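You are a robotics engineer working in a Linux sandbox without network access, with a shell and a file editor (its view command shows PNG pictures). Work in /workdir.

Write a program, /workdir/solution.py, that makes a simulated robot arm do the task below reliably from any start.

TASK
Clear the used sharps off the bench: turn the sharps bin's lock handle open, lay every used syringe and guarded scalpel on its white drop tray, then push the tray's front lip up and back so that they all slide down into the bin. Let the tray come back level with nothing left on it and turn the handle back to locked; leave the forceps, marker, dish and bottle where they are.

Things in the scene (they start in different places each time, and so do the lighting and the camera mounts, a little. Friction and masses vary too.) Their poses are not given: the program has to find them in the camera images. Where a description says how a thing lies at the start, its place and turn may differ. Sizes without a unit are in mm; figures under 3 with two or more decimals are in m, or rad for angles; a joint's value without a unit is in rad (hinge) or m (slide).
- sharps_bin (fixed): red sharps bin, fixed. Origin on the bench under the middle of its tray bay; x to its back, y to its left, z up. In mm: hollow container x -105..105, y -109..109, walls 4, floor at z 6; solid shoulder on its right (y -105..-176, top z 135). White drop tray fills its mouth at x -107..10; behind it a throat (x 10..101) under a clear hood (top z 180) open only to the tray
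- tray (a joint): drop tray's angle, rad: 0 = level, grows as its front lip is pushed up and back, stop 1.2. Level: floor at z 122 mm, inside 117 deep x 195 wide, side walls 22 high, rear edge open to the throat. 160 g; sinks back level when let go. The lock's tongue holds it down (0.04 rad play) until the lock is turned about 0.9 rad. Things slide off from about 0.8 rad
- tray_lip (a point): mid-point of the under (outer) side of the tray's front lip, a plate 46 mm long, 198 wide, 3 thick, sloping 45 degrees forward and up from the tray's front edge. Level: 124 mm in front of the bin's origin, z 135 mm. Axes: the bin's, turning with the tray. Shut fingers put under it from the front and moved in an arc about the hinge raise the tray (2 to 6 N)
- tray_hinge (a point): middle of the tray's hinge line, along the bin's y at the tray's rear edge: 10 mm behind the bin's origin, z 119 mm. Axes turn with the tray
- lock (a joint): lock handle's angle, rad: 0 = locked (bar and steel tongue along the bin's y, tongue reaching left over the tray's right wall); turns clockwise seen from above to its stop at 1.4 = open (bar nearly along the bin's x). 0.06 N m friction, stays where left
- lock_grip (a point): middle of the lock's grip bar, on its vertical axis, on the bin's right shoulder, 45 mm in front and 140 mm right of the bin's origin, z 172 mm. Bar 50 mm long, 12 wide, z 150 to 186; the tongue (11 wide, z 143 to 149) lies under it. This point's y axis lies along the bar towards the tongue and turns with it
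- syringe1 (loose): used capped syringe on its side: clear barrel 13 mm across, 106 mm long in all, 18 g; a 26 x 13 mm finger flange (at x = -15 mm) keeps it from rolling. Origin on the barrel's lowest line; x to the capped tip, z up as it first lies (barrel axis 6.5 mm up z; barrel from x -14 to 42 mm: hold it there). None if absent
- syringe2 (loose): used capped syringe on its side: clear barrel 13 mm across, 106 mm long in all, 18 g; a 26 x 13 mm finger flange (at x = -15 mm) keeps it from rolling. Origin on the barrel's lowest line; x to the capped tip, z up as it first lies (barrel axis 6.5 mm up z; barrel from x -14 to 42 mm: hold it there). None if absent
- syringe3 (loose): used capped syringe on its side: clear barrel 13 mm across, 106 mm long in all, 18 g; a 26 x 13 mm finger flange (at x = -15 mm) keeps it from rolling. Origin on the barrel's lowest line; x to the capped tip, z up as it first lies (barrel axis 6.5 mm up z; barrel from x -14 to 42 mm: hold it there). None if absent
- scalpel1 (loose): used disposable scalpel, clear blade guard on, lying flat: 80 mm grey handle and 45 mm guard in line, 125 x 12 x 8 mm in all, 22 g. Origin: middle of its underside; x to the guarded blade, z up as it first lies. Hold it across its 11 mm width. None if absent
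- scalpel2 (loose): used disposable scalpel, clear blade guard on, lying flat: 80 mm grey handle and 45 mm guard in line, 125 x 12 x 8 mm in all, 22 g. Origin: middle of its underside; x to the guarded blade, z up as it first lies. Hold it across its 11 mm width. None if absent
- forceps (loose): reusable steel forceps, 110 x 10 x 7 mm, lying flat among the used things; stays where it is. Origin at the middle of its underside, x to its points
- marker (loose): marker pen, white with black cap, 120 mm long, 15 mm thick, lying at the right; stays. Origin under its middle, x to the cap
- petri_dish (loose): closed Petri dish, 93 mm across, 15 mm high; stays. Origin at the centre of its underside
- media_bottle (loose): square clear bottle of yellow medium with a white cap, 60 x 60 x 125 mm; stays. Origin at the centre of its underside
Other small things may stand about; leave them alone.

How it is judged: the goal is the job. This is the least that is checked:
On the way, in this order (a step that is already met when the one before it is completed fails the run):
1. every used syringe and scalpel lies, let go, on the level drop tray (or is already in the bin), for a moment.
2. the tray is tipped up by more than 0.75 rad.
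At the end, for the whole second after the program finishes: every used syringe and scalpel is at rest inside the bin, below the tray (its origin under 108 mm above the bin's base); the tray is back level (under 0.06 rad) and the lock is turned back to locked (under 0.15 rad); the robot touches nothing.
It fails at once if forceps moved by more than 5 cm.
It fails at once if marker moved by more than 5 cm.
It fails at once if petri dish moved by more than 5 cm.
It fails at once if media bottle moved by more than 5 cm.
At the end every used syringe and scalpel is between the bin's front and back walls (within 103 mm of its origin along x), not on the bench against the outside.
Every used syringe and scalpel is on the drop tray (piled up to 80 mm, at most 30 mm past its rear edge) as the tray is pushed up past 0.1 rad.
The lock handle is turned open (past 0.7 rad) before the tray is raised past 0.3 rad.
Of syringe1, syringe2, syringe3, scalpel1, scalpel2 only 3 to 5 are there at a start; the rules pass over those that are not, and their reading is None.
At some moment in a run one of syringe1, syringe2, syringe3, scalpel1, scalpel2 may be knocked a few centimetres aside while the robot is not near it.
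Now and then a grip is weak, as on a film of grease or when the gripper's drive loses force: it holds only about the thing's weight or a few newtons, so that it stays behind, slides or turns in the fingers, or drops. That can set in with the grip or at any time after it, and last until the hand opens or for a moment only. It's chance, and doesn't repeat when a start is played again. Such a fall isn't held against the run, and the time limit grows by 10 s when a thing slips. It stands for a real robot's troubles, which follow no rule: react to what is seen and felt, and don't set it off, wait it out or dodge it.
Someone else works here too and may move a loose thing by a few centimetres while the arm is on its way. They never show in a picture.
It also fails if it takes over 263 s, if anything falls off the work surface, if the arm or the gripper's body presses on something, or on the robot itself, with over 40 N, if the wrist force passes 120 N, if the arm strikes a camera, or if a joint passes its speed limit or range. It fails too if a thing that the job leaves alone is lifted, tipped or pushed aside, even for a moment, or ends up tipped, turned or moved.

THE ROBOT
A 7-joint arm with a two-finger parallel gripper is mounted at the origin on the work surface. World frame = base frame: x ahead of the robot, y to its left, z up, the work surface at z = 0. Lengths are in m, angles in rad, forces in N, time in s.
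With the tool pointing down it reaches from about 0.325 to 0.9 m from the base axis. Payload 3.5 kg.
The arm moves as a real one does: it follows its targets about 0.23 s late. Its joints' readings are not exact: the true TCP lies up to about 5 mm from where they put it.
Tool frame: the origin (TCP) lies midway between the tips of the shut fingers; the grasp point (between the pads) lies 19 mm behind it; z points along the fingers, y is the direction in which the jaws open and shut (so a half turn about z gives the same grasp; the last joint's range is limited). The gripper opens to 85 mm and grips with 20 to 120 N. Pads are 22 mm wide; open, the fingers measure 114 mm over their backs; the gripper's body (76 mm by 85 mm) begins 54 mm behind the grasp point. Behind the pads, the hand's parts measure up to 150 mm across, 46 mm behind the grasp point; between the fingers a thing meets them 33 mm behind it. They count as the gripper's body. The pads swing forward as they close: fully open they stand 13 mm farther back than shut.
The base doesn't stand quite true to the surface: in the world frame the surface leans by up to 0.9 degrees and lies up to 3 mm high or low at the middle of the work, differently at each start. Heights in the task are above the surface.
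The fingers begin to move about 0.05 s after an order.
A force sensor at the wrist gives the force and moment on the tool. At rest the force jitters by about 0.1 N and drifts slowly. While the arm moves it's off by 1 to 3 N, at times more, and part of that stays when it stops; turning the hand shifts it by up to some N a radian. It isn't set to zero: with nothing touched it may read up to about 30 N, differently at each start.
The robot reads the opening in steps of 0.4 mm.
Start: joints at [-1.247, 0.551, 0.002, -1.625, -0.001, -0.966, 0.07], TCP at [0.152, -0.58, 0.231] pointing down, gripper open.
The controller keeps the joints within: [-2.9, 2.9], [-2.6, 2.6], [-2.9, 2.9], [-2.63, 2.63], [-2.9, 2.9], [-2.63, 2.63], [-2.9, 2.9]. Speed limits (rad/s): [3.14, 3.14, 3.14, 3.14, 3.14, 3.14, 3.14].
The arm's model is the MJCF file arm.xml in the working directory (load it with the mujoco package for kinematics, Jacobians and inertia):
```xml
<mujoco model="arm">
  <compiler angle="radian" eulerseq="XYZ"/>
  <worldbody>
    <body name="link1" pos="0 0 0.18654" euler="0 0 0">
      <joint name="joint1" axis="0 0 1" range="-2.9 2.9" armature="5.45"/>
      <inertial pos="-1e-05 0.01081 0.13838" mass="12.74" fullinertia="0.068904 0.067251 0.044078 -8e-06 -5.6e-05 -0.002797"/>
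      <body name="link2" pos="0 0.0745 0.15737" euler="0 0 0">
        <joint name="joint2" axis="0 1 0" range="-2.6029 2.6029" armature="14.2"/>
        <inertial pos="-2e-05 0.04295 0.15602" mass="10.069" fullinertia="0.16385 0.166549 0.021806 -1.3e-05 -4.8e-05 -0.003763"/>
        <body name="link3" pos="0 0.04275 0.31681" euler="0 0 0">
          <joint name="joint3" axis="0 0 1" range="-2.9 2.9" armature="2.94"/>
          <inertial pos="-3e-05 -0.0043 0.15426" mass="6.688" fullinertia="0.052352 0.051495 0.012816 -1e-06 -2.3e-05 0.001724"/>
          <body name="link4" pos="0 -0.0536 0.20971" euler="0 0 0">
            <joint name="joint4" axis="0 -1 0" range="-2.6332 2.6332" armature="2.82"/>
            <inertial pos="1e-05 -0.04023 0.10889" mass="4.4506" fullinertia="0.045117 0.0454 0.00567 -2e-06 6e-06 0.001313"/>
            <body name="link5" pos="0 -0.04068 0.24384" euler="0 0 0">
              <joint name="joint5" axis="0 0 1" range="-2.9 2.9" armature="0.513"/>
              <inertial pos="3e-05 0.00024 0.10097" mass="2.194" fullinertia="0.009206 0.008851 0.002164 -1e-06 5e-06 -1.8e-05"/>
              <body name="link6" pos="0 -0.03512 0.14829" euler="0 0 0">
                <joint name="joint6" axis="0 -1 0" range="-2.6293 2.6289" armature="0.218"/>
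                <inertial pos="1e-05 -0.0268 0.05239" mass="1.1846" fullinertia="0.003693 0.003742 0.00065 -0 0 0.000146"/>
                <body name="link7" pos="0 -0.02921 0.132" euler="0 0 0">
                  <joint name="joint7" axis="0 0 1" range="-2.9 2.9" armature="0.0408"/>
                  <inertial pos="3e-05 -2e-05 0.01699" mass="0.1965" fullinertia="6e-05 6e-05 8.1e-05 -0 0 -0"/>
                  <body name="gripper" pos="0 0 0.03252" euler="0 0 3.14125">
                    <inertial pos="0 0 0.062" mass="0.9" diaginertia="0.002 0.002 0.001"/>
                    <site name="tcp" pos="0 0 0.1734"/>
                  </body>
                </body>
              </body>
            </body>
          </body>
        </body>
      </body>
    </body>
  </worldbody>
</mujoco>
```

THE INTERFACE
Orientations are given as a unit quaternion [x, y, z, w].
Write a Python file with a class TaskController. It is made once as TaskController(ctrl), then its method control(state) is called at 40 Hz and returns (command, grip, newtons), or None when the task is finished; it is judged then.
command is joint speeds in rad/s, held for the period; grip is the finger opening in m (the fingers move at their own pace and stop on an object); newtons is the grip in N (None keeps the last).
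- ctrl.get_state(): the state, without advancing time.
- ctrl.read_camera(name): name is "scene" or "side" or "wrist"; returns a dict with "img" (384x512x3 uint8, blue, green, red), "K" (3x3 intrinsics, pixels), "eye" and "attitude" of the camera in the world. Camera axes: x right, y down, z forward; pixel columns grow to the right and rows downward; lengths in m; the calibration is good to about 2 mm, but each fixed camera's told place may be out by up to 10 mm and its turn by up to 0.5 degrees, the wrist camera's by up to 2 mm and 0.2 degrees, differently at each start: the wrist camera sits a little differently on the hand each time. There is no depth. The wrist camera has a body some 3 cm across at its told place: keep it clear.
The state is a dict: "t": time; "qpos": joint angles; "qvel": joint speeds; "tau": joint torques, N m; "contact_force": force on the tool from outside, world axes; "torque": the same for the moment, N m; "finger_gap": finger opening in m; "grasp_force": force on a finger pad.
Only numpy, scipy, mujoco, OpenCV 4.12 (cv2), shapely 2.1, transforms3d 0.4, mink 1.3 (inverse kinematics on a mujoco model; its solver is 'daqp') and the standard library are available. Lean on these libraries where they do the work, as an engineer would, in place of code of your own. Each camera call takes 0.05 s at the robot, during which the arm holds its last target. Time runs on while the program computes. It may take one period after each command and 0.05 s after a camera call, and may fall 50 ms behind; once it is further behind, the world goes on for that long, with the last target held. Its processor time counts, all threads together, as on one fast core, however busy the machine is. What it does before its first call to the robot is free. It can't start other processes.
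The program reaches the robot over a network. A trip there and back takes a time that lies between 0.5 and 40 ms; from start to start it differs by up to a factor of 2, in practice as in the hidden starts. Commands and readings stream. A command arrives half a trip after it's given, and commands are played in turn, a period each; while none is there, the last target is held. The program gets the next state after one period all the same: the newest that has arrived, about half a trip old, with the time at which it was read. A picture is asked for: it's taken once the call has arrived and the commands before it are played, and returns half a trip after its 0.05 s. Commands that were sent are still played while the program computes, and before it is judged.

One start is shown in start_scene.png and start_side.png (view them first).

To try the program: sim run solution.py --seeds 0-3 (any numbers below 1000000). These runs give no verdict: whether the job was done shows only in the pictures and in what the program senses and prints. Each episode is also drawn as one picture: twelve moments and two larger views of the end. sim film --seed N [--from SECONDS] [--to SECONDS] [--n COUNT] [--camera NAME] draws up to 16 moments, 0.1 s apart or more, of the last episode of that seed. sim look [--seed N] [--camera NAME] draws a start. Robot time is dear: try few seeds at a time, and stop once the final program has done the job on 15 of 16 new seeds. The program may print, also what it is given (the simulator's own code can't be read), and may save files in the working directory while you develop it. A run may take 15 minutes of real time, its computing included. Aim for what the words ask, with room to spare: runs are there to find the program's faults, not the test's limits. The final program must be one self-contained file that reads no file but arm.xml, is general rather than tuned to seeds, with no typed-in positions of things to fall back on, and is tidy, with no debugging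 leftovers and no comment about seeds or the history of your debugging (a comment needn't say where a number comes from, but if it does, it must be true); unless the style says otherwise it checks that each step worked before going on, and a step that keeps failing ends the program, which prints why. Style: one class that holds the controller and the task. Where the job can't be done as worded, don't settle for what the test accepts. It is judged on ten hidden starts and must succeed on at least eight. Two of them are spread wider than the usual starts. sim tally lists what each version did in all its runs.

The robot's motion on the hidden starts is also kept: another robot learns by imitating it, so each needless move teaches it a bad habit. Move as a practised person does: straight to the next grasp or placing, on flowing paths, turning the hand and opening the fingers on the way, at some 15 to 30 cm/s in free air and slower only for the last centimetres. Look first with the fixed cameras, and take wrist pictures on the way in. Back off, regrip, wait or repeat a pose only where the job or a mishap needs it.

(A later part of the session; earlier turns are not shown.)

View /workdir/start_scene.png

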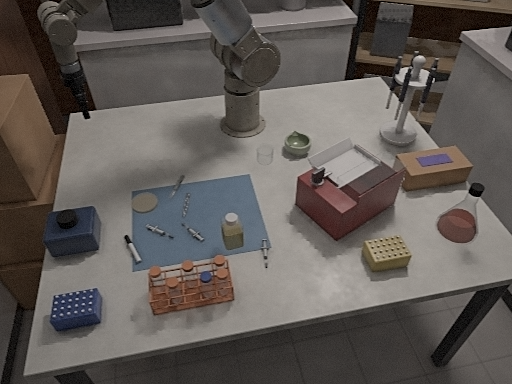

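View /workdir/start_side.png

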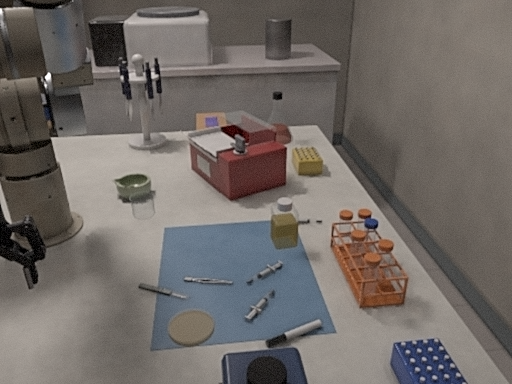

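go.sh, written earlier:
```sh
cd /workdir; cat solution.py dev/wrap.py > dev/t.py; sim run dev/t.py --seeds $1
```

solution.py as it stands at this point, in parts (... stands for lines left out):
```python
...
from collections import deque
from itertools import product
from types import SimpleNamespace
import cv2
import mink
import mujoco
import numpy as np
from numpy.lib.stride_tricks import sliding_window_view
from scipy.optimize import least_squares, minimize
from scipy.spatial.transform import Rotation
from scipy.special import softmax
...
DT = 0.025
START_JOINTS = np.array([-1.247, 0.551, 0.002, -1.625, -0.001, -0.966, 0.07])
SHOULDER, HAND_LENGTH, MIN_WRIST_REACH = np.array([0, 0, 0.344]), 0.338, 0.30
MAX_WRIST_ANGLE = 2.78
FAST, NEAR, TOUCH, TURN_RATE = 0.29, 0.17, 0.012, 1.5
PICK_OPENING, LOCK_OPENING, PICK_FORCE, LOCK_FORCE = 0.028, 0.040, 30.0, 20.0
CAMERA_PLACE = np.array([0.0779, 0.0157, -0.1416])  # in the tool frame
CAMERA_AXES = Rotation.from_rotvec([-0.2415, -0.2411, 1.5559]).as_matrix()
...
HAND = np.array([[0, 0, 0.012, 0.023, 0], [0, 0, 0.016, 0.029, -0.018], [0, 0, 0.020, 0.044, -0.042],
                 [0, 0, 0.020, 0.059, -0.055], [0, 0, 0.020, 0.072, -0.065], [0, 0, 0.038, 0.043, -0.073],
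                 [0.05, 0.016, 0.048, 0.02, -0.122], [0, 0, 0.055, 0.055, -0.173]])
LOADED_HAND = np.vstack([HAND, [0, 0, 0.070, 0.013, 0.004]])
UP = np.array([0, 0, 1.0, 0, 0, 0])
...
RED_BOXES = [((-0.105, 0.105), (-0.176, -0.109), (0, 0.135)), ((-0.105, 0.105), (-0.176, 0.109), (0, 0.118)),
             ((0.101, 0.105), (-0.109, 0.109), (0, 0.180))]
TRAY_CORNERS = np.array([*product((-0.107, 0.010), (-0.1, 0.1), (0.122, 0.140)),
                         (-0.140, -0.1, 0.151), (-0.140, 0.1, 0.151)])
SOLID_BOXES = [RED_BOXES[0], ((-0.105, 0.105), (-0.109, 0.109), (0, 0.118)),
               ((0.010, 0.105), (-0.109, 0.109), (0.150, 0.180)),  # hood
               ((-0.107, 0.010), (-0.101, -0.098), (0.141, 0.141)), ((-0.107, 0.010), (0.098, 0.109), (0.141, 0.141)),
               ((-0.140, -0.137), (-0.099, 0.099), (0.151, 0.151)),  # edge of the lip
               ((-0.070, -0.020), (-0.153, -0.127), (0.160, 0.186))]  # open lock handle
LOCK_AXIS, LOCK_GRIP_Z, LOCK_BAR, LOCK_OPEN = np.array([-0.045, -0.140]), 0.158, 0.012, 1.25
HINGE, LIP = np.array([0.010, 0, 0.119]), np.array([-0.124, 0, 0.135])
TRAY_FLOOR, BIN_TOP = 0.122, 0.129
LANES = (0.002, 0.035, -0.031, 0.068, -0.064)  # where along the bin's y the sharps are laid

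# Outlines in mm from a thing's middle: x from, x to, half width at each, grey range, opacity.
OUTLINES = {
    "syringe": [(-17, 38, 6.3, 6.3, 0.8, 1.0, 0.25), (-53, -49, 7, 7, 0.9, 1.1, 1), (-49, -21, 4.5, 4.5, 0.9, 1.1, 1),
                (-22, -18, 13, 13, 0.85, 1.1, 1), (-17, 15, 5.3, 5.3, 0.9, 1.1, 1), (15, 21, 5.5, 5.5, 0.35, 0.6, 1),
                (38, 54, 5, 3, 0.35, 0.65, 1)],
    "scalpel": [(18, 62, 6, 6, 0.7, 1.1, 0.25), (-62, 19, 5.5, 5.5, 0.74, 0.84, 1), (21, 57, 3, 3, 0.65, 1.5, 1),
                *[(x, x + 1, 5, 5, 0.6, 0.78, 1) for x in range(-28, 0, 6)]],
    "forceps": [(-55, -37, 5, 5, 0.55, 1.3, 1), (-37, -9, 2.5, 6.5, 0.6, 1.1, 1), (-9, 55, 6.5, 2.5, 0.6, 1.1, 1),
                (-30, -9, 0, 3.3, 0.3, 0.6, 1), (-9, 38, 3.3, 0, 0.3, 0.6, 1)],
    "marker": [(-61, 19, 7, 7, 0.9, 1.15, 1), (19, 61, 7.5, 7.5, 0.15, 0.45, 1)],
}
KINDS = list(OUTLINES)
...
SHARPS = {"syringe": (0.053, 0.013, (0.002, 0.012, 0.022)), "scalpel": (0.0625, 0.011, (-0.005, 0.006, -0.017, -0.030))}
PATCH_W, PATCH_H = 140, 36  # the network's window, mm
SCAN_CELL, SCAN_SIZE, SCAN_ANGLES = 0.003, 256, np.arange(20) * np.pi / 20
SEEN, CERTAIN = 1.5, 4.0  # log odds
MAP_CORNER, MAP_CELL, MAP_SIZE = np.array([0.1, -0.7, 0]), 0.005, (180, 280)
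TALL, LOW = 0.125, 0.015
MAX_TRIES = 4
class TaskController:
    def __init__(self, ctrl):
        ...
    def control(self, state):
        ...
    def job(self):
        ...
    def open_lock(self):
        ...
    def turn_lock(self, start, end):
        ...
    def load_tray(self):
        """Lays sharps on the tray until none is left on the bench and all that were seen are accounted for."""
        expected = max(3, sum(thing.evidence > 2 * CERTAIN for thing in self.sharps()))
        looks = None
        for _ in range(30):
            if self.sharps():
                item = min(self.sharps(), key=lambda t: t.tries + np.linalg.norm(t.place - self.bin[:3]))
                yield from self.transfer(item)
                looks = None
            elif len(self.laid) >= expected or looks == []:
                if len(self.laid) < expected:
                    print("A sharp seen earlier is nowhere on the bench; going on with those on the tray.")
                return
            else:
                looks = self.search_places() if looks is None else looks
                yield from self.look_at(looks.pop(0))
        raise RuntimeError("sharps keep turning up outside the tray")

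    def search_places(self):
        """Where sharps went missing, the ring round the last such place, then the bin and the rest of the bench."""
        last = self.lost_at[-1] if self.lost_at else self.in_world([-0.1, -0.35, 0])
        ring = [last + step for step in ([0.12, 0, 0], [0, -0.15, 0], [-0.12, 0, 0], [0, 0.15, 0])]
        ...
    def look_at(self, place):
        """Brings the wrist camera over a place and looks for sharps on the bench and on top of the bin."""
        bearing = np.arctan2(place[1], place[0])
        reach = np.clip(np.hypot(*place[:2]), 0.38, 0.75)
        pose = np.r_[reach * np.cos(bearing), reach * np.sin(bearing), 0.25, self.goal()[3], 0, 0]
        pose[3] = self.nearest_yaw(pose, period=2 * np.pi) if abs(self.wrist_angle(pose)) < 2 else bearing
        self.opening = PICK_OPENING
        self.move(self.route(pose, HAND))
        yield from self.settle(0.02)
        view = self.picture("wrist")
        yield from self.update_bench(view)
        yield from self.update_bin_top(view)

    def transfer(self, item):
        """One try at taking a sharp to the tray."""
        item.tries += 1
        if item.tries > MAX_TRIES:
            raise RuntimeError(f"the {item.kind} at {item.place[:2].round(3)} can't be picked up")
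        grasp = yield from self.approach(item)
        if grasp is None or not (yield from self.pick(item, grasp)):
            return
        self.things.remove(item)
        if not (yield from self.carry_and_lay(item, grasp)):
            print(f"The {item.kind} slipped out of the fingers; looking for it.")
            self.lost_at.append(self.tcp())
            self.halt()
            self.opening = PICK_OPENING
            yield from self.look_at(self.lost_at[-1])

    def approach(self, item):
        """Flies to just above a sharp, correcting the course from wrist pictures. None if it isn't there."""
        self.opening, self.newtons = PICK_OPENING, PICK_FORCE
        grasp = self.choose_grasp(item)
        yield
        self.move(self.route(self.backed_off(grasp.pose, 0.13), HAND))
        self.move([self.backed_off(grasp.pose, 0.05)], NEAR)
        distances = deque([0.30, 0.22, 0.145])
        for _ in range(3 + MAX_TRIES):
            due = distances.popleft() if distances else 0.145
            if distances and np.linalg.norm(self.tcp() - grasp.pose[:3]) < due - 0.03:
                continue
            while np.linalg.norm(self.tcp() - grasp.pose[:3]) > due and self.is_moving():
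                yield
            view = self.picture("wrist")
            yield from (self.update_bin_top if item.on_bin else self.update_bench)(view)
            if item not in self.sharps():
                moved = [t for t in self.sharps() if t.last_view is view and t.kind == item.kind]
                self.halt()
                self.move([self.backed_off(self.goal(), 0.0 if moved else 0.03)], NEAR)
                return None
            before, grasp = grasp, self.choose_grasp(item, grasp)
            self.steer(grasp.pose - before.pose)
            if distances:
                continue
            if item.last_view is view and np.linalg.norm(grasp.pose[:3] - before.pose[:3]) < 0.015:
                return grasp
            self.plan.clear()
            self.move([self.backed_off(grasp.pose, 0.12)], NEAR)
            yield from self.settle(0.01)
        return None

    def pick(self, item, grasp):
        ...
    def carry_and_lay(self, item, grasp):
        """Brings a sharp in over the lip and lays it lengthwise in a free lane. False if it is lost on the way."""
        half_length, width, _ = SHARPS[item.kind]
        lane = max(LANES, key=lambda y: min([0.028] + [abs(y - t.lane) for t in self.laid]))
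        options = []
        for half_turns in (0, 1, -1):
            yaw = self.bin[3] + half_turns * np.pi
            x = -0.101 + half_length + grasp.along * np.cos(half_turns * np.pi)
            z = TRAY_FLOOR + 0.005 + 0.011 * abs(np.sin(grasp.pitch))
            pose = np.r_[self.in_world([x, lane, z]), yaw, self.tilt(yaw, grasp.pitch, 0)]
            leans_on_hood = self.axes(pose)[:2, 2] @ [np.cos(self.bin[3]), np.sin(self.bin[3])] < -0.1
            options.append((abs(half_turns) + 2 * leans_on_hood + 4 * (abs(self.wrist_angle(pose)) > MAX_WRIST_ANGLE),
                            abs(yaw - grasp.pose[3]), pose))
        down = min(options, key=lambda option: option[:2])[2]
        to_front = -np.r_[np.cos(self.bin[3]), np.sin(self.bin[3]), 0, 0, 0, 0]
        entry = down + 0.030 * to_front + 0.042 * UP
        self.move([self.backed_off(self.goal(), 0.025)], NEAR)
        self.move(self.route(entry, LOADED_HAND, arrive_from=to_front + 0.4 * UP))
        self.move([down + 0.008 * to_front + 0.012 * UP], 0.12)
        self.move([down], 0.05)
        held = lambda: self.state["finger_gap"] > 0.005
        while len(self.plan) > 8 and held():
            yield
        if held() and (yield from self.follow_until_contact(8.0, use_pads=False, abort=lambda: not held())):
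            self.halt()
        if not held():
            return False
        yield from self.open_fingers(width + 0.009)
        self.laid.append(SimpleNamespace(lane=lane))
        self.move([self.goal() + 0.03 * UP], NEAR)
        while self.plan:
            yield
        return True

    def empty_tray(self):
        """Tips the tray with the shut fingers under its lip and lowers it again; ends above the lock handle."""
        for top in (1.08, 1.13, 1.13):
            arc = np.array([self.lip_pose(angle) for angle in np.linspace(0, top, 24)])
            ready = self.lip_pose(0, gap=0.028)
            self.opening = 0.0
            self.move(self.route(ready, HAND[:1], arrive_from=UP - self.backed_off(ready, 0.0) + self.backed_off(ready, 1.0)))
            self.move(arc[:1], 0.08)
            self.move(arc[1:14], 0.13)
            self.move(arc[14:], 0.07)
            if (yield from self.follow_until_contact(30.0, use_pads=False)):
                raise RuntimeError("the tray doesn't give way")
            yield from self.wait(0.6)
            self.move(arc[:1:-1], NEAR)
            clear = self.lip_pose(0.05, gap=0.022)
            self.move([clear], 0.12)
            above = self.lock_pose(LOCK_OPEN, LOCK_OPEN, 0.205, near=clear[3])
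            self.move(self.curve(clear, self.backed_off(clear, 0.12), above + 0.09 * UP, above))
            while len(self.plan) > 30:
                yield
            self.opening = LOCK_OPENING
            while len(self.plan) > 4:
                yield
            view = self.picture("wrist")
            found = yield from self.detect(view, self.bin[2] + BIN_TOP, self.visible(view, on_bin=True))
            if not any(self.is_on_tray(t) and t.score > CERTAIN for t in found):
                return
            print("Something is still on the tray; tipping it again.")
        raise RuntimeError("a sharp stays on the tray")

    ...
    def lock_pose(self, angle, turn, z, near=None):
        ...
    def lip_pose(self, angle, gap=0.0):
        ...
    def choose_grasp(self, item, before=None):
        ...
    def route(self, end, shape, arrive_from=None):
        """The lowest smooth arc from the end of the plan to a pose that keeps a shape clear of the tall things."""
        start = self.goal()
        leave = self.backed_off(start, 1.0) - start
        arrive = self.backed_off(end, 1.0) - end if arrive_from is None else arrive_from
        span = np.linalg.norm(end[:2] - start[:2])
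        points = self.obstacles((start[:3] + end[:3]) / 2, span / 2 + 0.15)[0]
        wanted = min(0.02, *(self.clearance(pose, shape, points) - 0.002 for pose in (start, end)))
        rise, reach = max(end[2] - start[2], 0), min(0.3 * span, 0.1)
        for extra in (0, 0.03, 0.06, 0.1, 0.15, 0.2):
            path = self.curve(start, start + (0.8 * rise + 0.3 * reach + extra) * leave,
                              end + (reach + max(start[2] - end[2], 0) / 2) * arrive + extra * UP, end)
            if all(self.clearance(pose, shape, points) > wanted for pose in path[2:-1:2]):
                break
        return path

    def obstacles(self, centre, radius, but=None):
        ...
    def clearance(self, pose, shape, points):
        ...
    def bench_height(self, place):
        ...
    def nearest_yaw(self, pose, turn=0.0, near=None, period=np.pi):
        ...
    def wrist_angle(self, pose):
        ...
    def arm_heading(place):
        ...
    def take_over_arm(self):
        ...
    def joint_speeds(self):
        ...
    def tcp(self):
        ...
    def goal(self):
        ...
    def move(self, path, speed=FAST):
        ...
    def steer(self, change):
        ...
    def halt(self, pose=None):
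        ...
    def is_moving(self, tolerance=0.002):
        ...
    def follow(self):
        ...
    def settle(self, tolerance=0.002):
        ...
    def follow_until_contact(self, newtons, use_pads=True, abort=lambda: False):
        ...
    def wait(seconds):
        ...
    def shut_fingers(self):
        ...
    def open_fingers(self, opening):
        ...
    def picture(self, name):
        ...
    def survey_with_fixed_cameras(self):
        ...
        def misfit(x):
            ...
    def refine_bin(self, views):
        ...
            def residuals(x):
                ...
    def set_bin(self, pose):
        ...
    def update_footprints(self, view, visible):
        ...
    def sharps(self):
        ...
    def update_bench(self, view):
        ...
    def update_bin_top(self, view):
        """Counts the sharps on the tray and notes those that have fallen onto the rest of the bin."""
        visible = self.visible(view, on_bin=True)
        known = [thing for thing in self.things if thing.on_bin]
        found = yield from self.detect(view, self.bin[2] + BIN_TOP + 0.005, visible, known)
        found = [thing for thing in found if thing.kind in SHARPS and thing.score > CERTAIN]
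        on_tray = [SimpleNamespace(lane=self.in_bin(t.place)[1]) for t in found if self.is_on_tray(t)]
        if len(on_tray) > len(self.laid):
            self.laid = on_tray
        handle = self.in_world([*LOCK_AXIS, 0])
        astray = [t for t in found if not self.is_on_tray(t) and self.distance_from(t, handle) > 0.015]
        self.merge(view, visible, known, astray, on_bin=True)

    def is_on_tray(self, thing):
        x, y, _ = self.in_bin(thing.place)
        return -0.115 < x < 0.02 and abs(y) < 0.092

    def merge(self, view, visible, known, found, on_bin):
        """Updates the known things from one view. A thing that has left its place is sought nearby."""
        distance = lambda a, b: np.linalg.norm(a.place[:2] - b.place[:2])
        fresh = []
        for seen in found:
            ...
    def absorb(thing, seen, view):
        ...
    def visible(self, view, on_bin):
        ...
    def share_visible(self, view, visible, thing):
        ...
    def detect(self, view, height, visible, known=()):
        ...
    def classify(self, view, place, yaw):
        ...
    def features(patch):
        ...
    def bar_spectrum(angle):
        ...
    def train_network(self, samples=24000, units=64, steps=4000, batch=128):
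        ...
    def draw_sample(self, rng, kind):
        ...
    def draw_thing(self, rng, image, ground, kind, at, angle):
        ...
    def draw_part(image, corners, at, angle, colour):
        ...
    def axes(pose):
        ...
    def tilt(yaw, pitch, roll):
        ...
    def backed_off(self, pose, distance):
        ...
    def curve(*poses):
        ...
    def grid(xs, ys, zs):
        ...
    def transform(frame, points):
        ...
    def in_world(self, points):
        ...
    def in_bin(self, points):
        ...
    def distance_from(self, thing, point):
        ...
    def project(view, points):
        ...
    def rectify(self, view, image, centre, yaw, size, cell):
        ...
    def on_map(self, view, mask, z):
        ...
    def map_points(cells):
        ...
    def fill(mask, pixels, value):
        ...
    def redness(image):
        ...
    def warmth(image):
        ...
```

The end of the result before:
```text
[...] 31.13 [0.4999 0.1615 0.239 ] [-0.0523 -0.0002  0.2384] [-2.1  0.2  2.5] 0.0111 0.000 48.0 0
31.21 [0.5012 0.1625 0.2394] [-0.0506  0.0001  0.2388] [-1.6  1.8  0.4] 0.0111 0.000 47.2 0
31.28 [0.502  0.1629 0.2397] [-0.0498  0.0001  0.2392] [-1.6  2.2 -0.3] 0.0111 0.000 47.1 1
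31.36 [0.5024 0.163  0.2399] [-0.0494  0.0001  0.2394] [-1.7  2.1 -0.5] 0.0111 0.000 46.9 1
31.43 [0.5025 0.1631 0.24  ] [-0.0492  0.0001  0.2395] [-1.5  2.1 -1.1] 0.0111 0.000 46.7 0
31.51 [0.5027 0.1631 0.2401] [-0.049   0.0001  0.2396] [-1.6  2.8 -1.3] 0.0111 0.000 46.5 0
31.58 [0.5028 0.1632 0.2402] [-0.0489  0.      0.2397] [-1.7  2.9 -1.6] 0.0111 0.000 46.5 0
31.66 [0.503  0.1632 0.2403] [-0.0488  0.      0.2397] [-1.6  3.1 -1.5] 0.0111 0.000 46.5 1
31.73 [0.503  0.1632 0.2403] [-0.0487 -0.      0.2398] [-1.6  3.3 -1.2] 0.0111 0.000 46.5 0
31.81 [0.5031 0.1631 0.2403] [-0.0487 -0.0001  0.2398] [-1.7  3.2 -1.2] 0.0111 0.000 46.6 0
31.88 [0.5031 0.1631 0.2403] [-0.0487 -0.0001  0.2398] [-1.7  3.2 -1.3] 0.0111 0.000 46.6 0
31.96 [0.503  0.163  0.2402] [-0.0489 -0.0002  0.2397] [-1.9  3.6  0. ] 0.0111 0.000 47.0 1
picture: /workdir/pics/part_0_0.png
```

```bash
cd /workdir; python - <<'E'
s=open('solution.py').read()
def rep(a,b):
    global s
    assert s.count(a)==1,a
    s=s.replace(a,b)
rep('''        self.move([self.goal() + 0.03 * UP], NEAR)
        while self.plan:
            yield
        return True
''','''        self.move([self.backed_off(self.goal(), 0.03)], NEAR)
        return True
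''')
rep('''        self.opening, self.newtons = PICK_OPENING, PICK_FORCE
        grasp = self.choose_grasp(item)
        yield
        self.move(self.route(self.backed_off(grasp.pose, 0.13), HAND))
        self.move([self.backed_off(grasp.pose, 0.05)], NEAR)
''','''        grasp = self.choose_grasp(item)
        yield
        self.move(self.route(self.backed_off(grasp.pose, 0.13), HAND))
        self.move([self.backed_off(grasp.pose, 0.05)], NEAR)
        yield from self.leave_tray()
        self.opening, self.newtons = PICK_OPENING, PICK_FORCE
''')
rep('''        self.opening = PICK_OPENING
        self.move(self.route(pose, HAND))
''','''        self.move(self.route(pose, HAND))
        yield from self.leave_tray()
        self.opening = PICK_OPENING
''')
rep('''        looks = None
        for _ in range(30):
            if self.sharps():
                item = min(self.sharps(), key=lambda t: t.tries + np.linalg.norm(t.place - self.bin[:3]))
                yield from self.transfer(item)
                looks = None
            elif len(self.laid) >= expected or looks == []:
                if len(self.laid) < expected:
                    print("A sharp seen earlier is nowhere on the bench; going on with those on the tray.")
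                return
            else:
                looks = self.search_places() if looks is None else looks
                yield from self.look_at(looks.pop(0))
        raise RuntimeError("sharps keep turning up outside the tray")
''','''        looks, counted = None, False
        for _ in range(40):
            expected = max(expected, len(self.laid))
            if self.sharps():
                item = min(self.sharps(), key=lambda t: t.tries + np.linalg.norm(t.place - self.bin[:3]))
                yield from self.transfer(item)
                looks, counted = None, False
            elif len(self.laid) == expected and not counted:
                yield from self.count_tray()
                counted = True
            elif len(self.laid) == expected:
                return
            elif looks == []:
                print("A sharp seen earlier can't be found; going on with those on the tray.")
                return
            else:
                looks = looks or self.search_places()
                yield from self.look_at(looks.pop(0))
        raise RuntimeError("sharps keep turning up outside the tray")

    def count_tray(self):
        """On the way to the lip, counts what really lies on the tray."""
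        self.move(self.route(self.backed_off(self.lip_pose(0, LIP_GAP), 0.045), HAND[:2]))
        while self.in_bin(self.tcp())[0] > -0.115 and self.is_moving():
            yield
        view = self.picture("wrist")
        expected, self.laid = len(self.laid), []
        yield from self.update_bin_top(view)
        yield from self.update_bench(view)
        if len(self.laid) < expected:
            self.lost_at.append(self.in_world([-0.09, 0, 0]))

    def leave_tray(self):
        """Follows the plan until the fingers are clear of what lies on the tray."""
        while self.plan and self.is_on_tray(self.tcp()) and self.in_bin(self.tcp())[2] < TRAY_FLOOR + 0.03:
            yield
''')
rep('''            ready = self.lip_pose(0, gap=0.028)
            self.opening = 0.0
            self.move(self.route(ready, HAND[:1], arrive_from=UP - self.backed_off(ready, 0.0) + self.backed_off(ready, 1.0)))
            self.move(arc[:1], 0.08)
''','''            ready = self.lip_pose(0, LIP_GAP)
            self.opening = 0.0
            self.move(self.route(self.backed_off(ready, 0.045), HAND[:2]))
            self.move([ready], 0.12)
            self.move(arc[:1], 0.08)
''')
rep("clear = self.lip_pose(0.05, gap=0.022)","clear = self.lip_pose(0.05, LIP_GAP)")
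rep("TRAY_FLOOR, BIN_TOP = 0.122, 0.129","LIP_GAP, TRAY_FLOOR, BIN_TOP = 0.030, 0.122, 0.129")
rep("self.is_on_tray(t) and t.score > CERTAIN for t in found","t.kind in SHARPS and t.score > CERTAIN and self.is_on_tray(t.place) for t in found")
rep("for t in found if self.is_on_tray(t)]","for t in found if self.is_on_tray(t.place)]")
rep("if not self.is_on_tray(t) and self.distance_from(t, handle) > 0.015]","if self.in_bin(t.place)[1] < -0.11 and self.distance_from(t, handle) > 0.015]")
rep('''    def is_on_tray(self, thing):
        x, y, _ = self.in_bin(thing.place)
        return -0.115 < x < 0.02 and abs(y) < 0.092
''','''    def is_on_tray(self, place):
        x, y, _ = self.in_bin(place)
        return -0.115 < x < 0.01 and abs(y) < 0.083
''')
rep('''        span = np.linalg.norm(end[:2] - start[:2])
''','''        span = np.linalg.norm(end[:2] - start[:2])
        if span < 0.005:
            return [end]
''')
open('solution.py','w').write(s)
E
sh dev/go.sh 0-3
```

```text
seed 0: ran (51.54 s)
  peaks (forces smoothed over 0.04 s; joint_speed as a share of its limit): {'wrist_N': 20.4, 'joint_speed': 0.57}; upsets: ['syringe3 knocked at 46.3 s']
  printed:
    3.45 lock [0.5469 0.183  0.0018 0.4127] fo(0.626,-0.267,0.32|37) sy(0.479,-0.327,-1.57|24) ma(0.634,-0.490,-3.13|13) sc(0.481,-0.188,2.80|40) sc(0.648,-0.126,-0.37|19)
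    6.85 transfer scalpel [ 0.6477 -0.1262  0.005 ] fo(0.626,-0.267,0.32|37) sy(0.479,-0.327,-1.57|24) ma(0.634,-0.490,-3.13|13) sc(0.481,-0.188,2.80|40) sc(0.648,-0.126,-0.37|19)
    10.88  pick True gap 0.0100 clr 0.014 hold -0.017 pitch -0.20 roll 0.00 yaw -0.37 h 0.0014 exp 0.0022
    13.58 transfer scalpel [ 0.4806 -0.1888  0.005 ] 
    17.55  pick True gap 0.0100 clr 0.030 hold -0.005 pitch 0.00 roll 0.00 yaw -0.35 h 0.0020 exp 0.0013
    20.35 transfer syringe [ 0.4788 -0.3292  0.0063] 
    25.03  pick True gap 0.0115 clr 0.030 hold 0.002 pitch 0.00 roll 0.00 yaw 1.57 h 0.0008 exp 0.0019
    30.18  looked [0.4653 0.1465 0.0005] fo(0.626,-0.268,0.32|78) ma(0.634,-0.490,-3.13|13) laid 1
    31.19  looked [0.5853 0.1465 0.0005] fo(0.626,-0.268,0.32|78) ma(0.634,-0.490,-3.13|13) laid 1
    32.49  looked [ 0.4653 -0.0035  0.0005] fo(0.625,-0.266,0.32|87) ma(0.634,-0.490,-3.13|13) laid 2
    33.75  looked [0.3453 0.1465 0.0005] fo(0.625,-0.266,0.32|87) ma(0.634,-0.490,-3.13|13) laid 2
    35.00  looked [0.4653 0.2965 0.0005] fo(0.625,-0.266,0.32|87) ma(0.634,-0.490,-3.13|13) laid 2
    37.02  looked [ 0.6028 -0.066   0.0005] fo(0.627,-0.268,0.33|96) ma(0.634,-0.490,-3.13|13) laid 2
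    38.38  looked [0.405  0.0106 0.0005] fo(0.623,-0.265,0.35|102) ma(0.634,-0.490,-3.13|13) laid 2
    39.56  looked [0.5019 0.1627 0.0005] fo(0.623,-0.265,0.35|102) ma(0.634,-0.490,-3.13|13) laid 2
    40.84  looked [0.3041 0.2393 0.0005] fo(0.623,-0.265,0.35|102) ma(0.634,-0.490,-3.13|13) laid 2
    A sharp seen earlier can't be found; going on with those on the tray.
    40.84 tip 2 fo(0.623,-0.265,0.35|102) ma(0.634,-0.490,-3.13|13)
    46.79 lock [0.5476 0.1829 0.0005 0.4156] 
    Done: 2 sharps tipped into the bin, tray level and locked.
    key 1.4692
seed 1: ran (70.14 s)
  peaks (forces smoothed over 0.04 s; joint_speed as a share of its limit): {'wrist_N': 24.53, 'joint_speed': 0.59}; upsets: ['syringe3 knocked at 39.4 s']
  printed:
    3.87 lock [ 0.481   0.3208 -0.0055  0.7814] sc(0.475,-0.371,-0.36|26) fo(0.556,-0.465,-0.58|13) sc(0.375,-0.200,-1.36|35) sy(0.532,-0.245,0.76|23) sy(0.634,-0.138,-1.66|19) sy(0.523,-0.130,0.38|36)
    7.44 transfer syringe [ 0.5234 -0.1305  0.005 ] sc(0.475,-0.371,-0.36|26) fo(0.556,-0.465,-0.58|13) sc(0.375,-0.200,-1.36|35) sy(0.532,-0.245,0.76|23) sy(0.634,-0.138,-1.66|19) sy(0.523,-0.130,0.38|36)
    11.91  pick True gap 0.0115 clr 0.030 hold 0.002 pitch 0.00 roll 0.00 yaw 0.35 h 0.0006 exp 0.0000
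    14.81 transfer syringe [ 0.6334 -0.1392  0.005 ] 
    19.41  pick True gap 0.0115 clr 0.030 hold 0.002 pitch 0.00 roll 0.00 yaw 1.48 h -0.0008 exp 0.0005
    22.56 transfer scalpel [ 0.3757 -0.2011  0.005 ] 
    26.94  pick True gap 0.0100 clr 0.030 hold -0.005 pitch 0.00 roll 0.00 yaw 1.78 h 0.0031 exp 0.0010
    29.97 transfer syringe [ 0.5307 -0.248   0.0055] 
    34.75  pick True gap 0.0115 clr 0.030 hold 0.002 pitch 0.00 roll 0.00 yaw 0.75 h 0.0006 exp 0.0010
    38.15 transfer scalpel [ 0.474  -0.3735  0.005 ] 
    43.38  pick True gap 0.0100 clr 0.030 hold -0.005 pitch 0.00 roll 0.00 yaw -0.36 h 0.0014 exp 0.0015
    48.93  looked [ 0.4176  0.2544 -0.004 ] fo(0.555,-0.464,-0.55|19) laid 4
    49.92  looked [ 0.5376  0.2544 -0.004 ] fo(0.555,-0.464,-0.55|19) laid 4
    51.15  looked [ 0.4176  0.1044 -0.004 ] fo(0.555,-0.464,-0.55|19) laid 4
    52.37  looked [ 0.2976  0.2544 -0.004 ] fo(0.555,-0.464,-0.55|19) laid 4
    53.65  looked [ 0.4176  0.4044 -0.004 ] fo(0.555,-0.464,-0.55|19) laid 4
    55.57  looked [ 0.6236  0.1072 -0.004 ] fo(0.555,-0.464,-0.55|19) laid 4
    56.90  looked [ 0.4115  0.1059 -0.004 ] fo(0.555,-0.464,-0.55|19) laid 4
    58.08  looked [ 0.4457  0.2829 -0.004 ] fo(0.555,-0.464,-0.55|19) laid 4
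    59.35  looked [ 0.2336  0.2815 -0.004 ] fo(0.555,-0.464,-0.55|19) laid 4
    A sharp seen earlier can't be found; going on with those on the tray.
    59.35 tip 4 fo(0.555,-0.464,-0.55|19)
    65.28 lock [ 0.4809  0.3185 -0.004   0.7917] 
    Done: 4 sharps tipped into the bin, tray level and locked.
    key 1.4862
seed 2: ran (69.01 s, 0.05 s of it while the program computed)
  peaks (forces smoothed over 0.04 s; joint_speed as a share of its limit): {'wrist_N': 29.06, 'joint_speed': 0.51}; upsets: ['syringe1 was moved 19 mm at 31.3 s', 'scalpel2 knocked at 51.5 s']
  printed:
    3.66 lock [ 0.4698  0.3012 -0.0033  0.4386] sy(0.410,-0.389,-2.45|27) fo(0.631,-0.307,-0.16|18) ma(0.625,-0.417,2.99|7) sy(0.421,-0.219,0.66|35) sy(0.422,-0.087,-3.09|45) sc(0.602,-0.178,-0.11|17) sc(0.590,-0.020,1.56|24)
    7.13 transfer scalpel [ 0.5902 -0.0204  0.005 ] sy(0.410,-0.389,-2.45|27) fo(0.631,-0.307,-0.16|18) ma(0.625,-0.417,2.99|7) sy(0.421,-0.219,0.66|35) sy(0.422,-0.087,-3.09|45) sc(0.602,-0.178,-0.11|17) sc(0.590,-0.020,1.56|24)
    10.77  pick True gap 0.0100 clr 0.030 hold -0.005 pitch 0.00 roll 0.00 yaw -1.58 h 0.0002 exp 0.0000
    13.62 transfer syringe [ 0.4222 -0.0879  0.005 ] 
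    17.83  pick True gap 0.0115 clr 0.030 hold 0.002 pitch 0.00 roll 0.00 yaw 0.04 h -0.0006 exp 0.0001
    20.63 transfer scalpel [ 0.6018 -0.1784  0.005 ] 
    25.39  pick True gap 0.0100 clr 0.030 hold -0.005 pitch 0.00 roll 0.00 yaw -0.12 h -0.0014 exp -0.0001
    28.59 transfer syringe [ 0.4224 -0.2233  0.0051] 
    33.21  pick True gap 0.0115 clr 0.030 hold 0.002 pitch 0.00 roll 0.00 yaw 0.66 h -0.0019 exp -0.0014
    36.56 transfer syringe [ 0.4098 -0.3934  0.0049] 
    41.92  pick True gap 0.0115 clr 0.030 hold 0.002 pitch 0.00 roll 0.00 yaw 0.69 h -0.0040 exp -0.0030
    47.70  looked [ 0.389   0.2615 -0.0015] fo(0.632,-0.310,-0.14|66) ma(0.627,-0.420,2.98|22) ma(0.545,-0.410,-0.10|1) sc(0.519,-0.577,0.03|2) laid 3
    48.65  looked [ 0.509   0.2615 -0.0015] fo(0.632,-0.310,-0.14|66) ma(0.627,-0.420,2.98|22) ma(0.545,-0.410,-0.10|1) sc(0.519,-0.577,0.03|2) laid 3
    49.91  looked [ 0.389   0.1115 -0.0015] fo(0.632,-0.310,-0.14|66) ma(0.627,-0.420,2.98|22) ma(0.545,-0.410,-0.10|1) sc(0.519,-0.577,0.03|2) laid 3
    51.16  looked [ 0.269   0.2615 -0.0015] fo(0.632,-0.310,-0.14|66) ma(0.627,-0.420,2.98|22) ma(0.545,-0.410,-0.10|1) sc(0.519,-0.577,0.03|2) laid 3
    52.47  looked [ 0.389   0.4115 -0.0015] fo(0.632,-0.310,-0.14|66) ma(0.627,-0.420,2.98|22) ma(0.545,-0.410,-0.10|1) sc(0.519,-0.577,0.03|2) fo(0.473,0.491,3.09|2) sc(0.132,0.643,-0.51|2) laid 3
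    54.47  looked [ 0.5322  0.0527 -0.0015] fo(0.632,-0.310,-0.14|66) ma(0.627,-0.420,2.98|22) ma(0.545,-0.410,-0.10|1) sc(0.519,-0.577,0.03|2) fo(0.473,0.491,3.09|2) sc(0.132,0.643,-0.51|2) laid 3
    55.73  looked [ 0.3324  0.1241 -0.0015] fo(0.632,-0.310,-0.14|66) ma(0.627,-0.420,2.98|22) ma(0.545,-0.410,-0.10|1) sc(0.519,-0.577,0.03|2) fo(0.473,0.491,3.09|2) sc(0.132,0.643,-0.51|2) laid 3
    56.90  looked [ 0.4252  0.2787 -0.0015] fo(0.632,-0.310,-0.14|66) ma(0.627,-0.420,2.98|22) ma(0.545,-0.410,-0.10|1) sc(0.519,-0.577,0.03|2) fo(0.473,0.491,3.09|2) sc(0.132,0.643,-0.51|2) laid 3
    58.26  looked [ 0.2254  0.35   -0.0015] fo(0.632,-0.310,-0.14|66) ma(0.627,-0.420,2.98|22) ma(0.545,-0.410,-0.10|1) sc(0.519,-0.577,0.03|2) fo(0.473,0.491,3.09|2) sc(0.132,0.643,-0.51|2) laid 3
    A sharp seen earlier can't be found; going on with those on the tray.
    58.26 tip 3 fo(0.632,-0.310,-0.14|66) ma(0.627,-0.420,2.98|22) ma(0.545,-0.410,-0.10|1) sc(0.519,-0.577,0.03|2) fo(0.473,0.491,3.09|2) sc(0.132,0.643,-0.51|2)
    64.21 lock [ 0.4703  0.3001 -0.0015  0.4423] 
    Done: 3 sharps tipped into the bin, tray level and locked.
    key 1.4842
seed 3: ran (55.75 s)
  peaks (forces smoothed over 0.04 s; joint_speed as a share of its limit): {'wrist_N': 25.78, 'joint_speed': 0.59}; upsets: ['syringe1 was moved 25 mm at 7.9 s', 'scalpel2 knocked at 34.2 s']
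  printed:
    3.81 lock [ 0.5227  0.2987 -0.0027  0.6148] fo(0.588,-0.318,-0.57|31) sc(0.363,-0.229,-2.61|25) sc(0.416,-0.310,0.21|30) sy(0.495,-0.254,-2.98|35) ma(0.626,-0.454,2.84|6) sy(0.488,-0.107,3.00|37) sy(0.601,-0.049,-0.65|23)
    6.98 transfer syringe [ 0.6008 -0.0493  0.005 ] fo(0.588,-0.318,-0.57|31) sc(0.363,-0.229,-2.61|25) sc(0.416,-0.310,0.21|30) sy(0.495,-0.254,-2.98|35) ma(0.626,-0.454,2.84|6) sy(0.488,-0.107,3.00|37) sy(0.601,-0.049,-0.65|23)
    10.97  pick True gap 0.0115 clr 0.020 hold 0.002 pitch 0.00 roll 0.00 yaw -0.67 h -0.0014 exp 0.0000
    13.85 transfer syringe [ 0.4747 -0.0856  0.005 ] 
    18.03  pick True gap 0.0115 clr 0.030 hold 0.002 pitch 0.00 roll 0.00 yaw -0.15 h -0.0033 exp -0.0013
    20.78 transfer scalpel [ 0.3633 -0.2287  0.0037] 
    25.54  pick True gap 0.0100 clr 0.030 hold -0.005 pitch 0.00 roll 0.00 yaw 0.53 h -0.0054 exp -0.0037
    28.62 transfer syringe [ 0.4948 -0.2529  0.0018] 
    33.28  pick True gap 0.0115 clr 0.030 hold 0.002 pitch 0.00 roll 0.00 yaw 0.16 h -0.0038 exp -0.0039
    36.66 transfer scalpel [ 0.4149 -0.3089  0.0018] 
    41.62  pick True gap 0.0100 clr 0.030 hold -0.005 pitch 0.00 roll 0.00 yaw 0.20 h -0.0051 exp -0.0048
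    45.67 tip 5 fo(0.587,-0.317,-0.55|79) ma(0.621,-0.445,-0.12|12)
    51.02 lock [ 0.5204  0.2979 -0.003   0.6321] 
    Done: 5 sharps tipped into the bin, tray level and locked.
    key 1.4717
seed 0 drawn, picture: /workdir/pics/film_41_0.png
seed 1 drawn, picture: /workdir/pics/film_41_1.png
seed 2 drawn, picture: /workdir/pics/film_41_2.png
seed 3 drawn, picture: /workdir/pics/film_41_3.png
4 run
```

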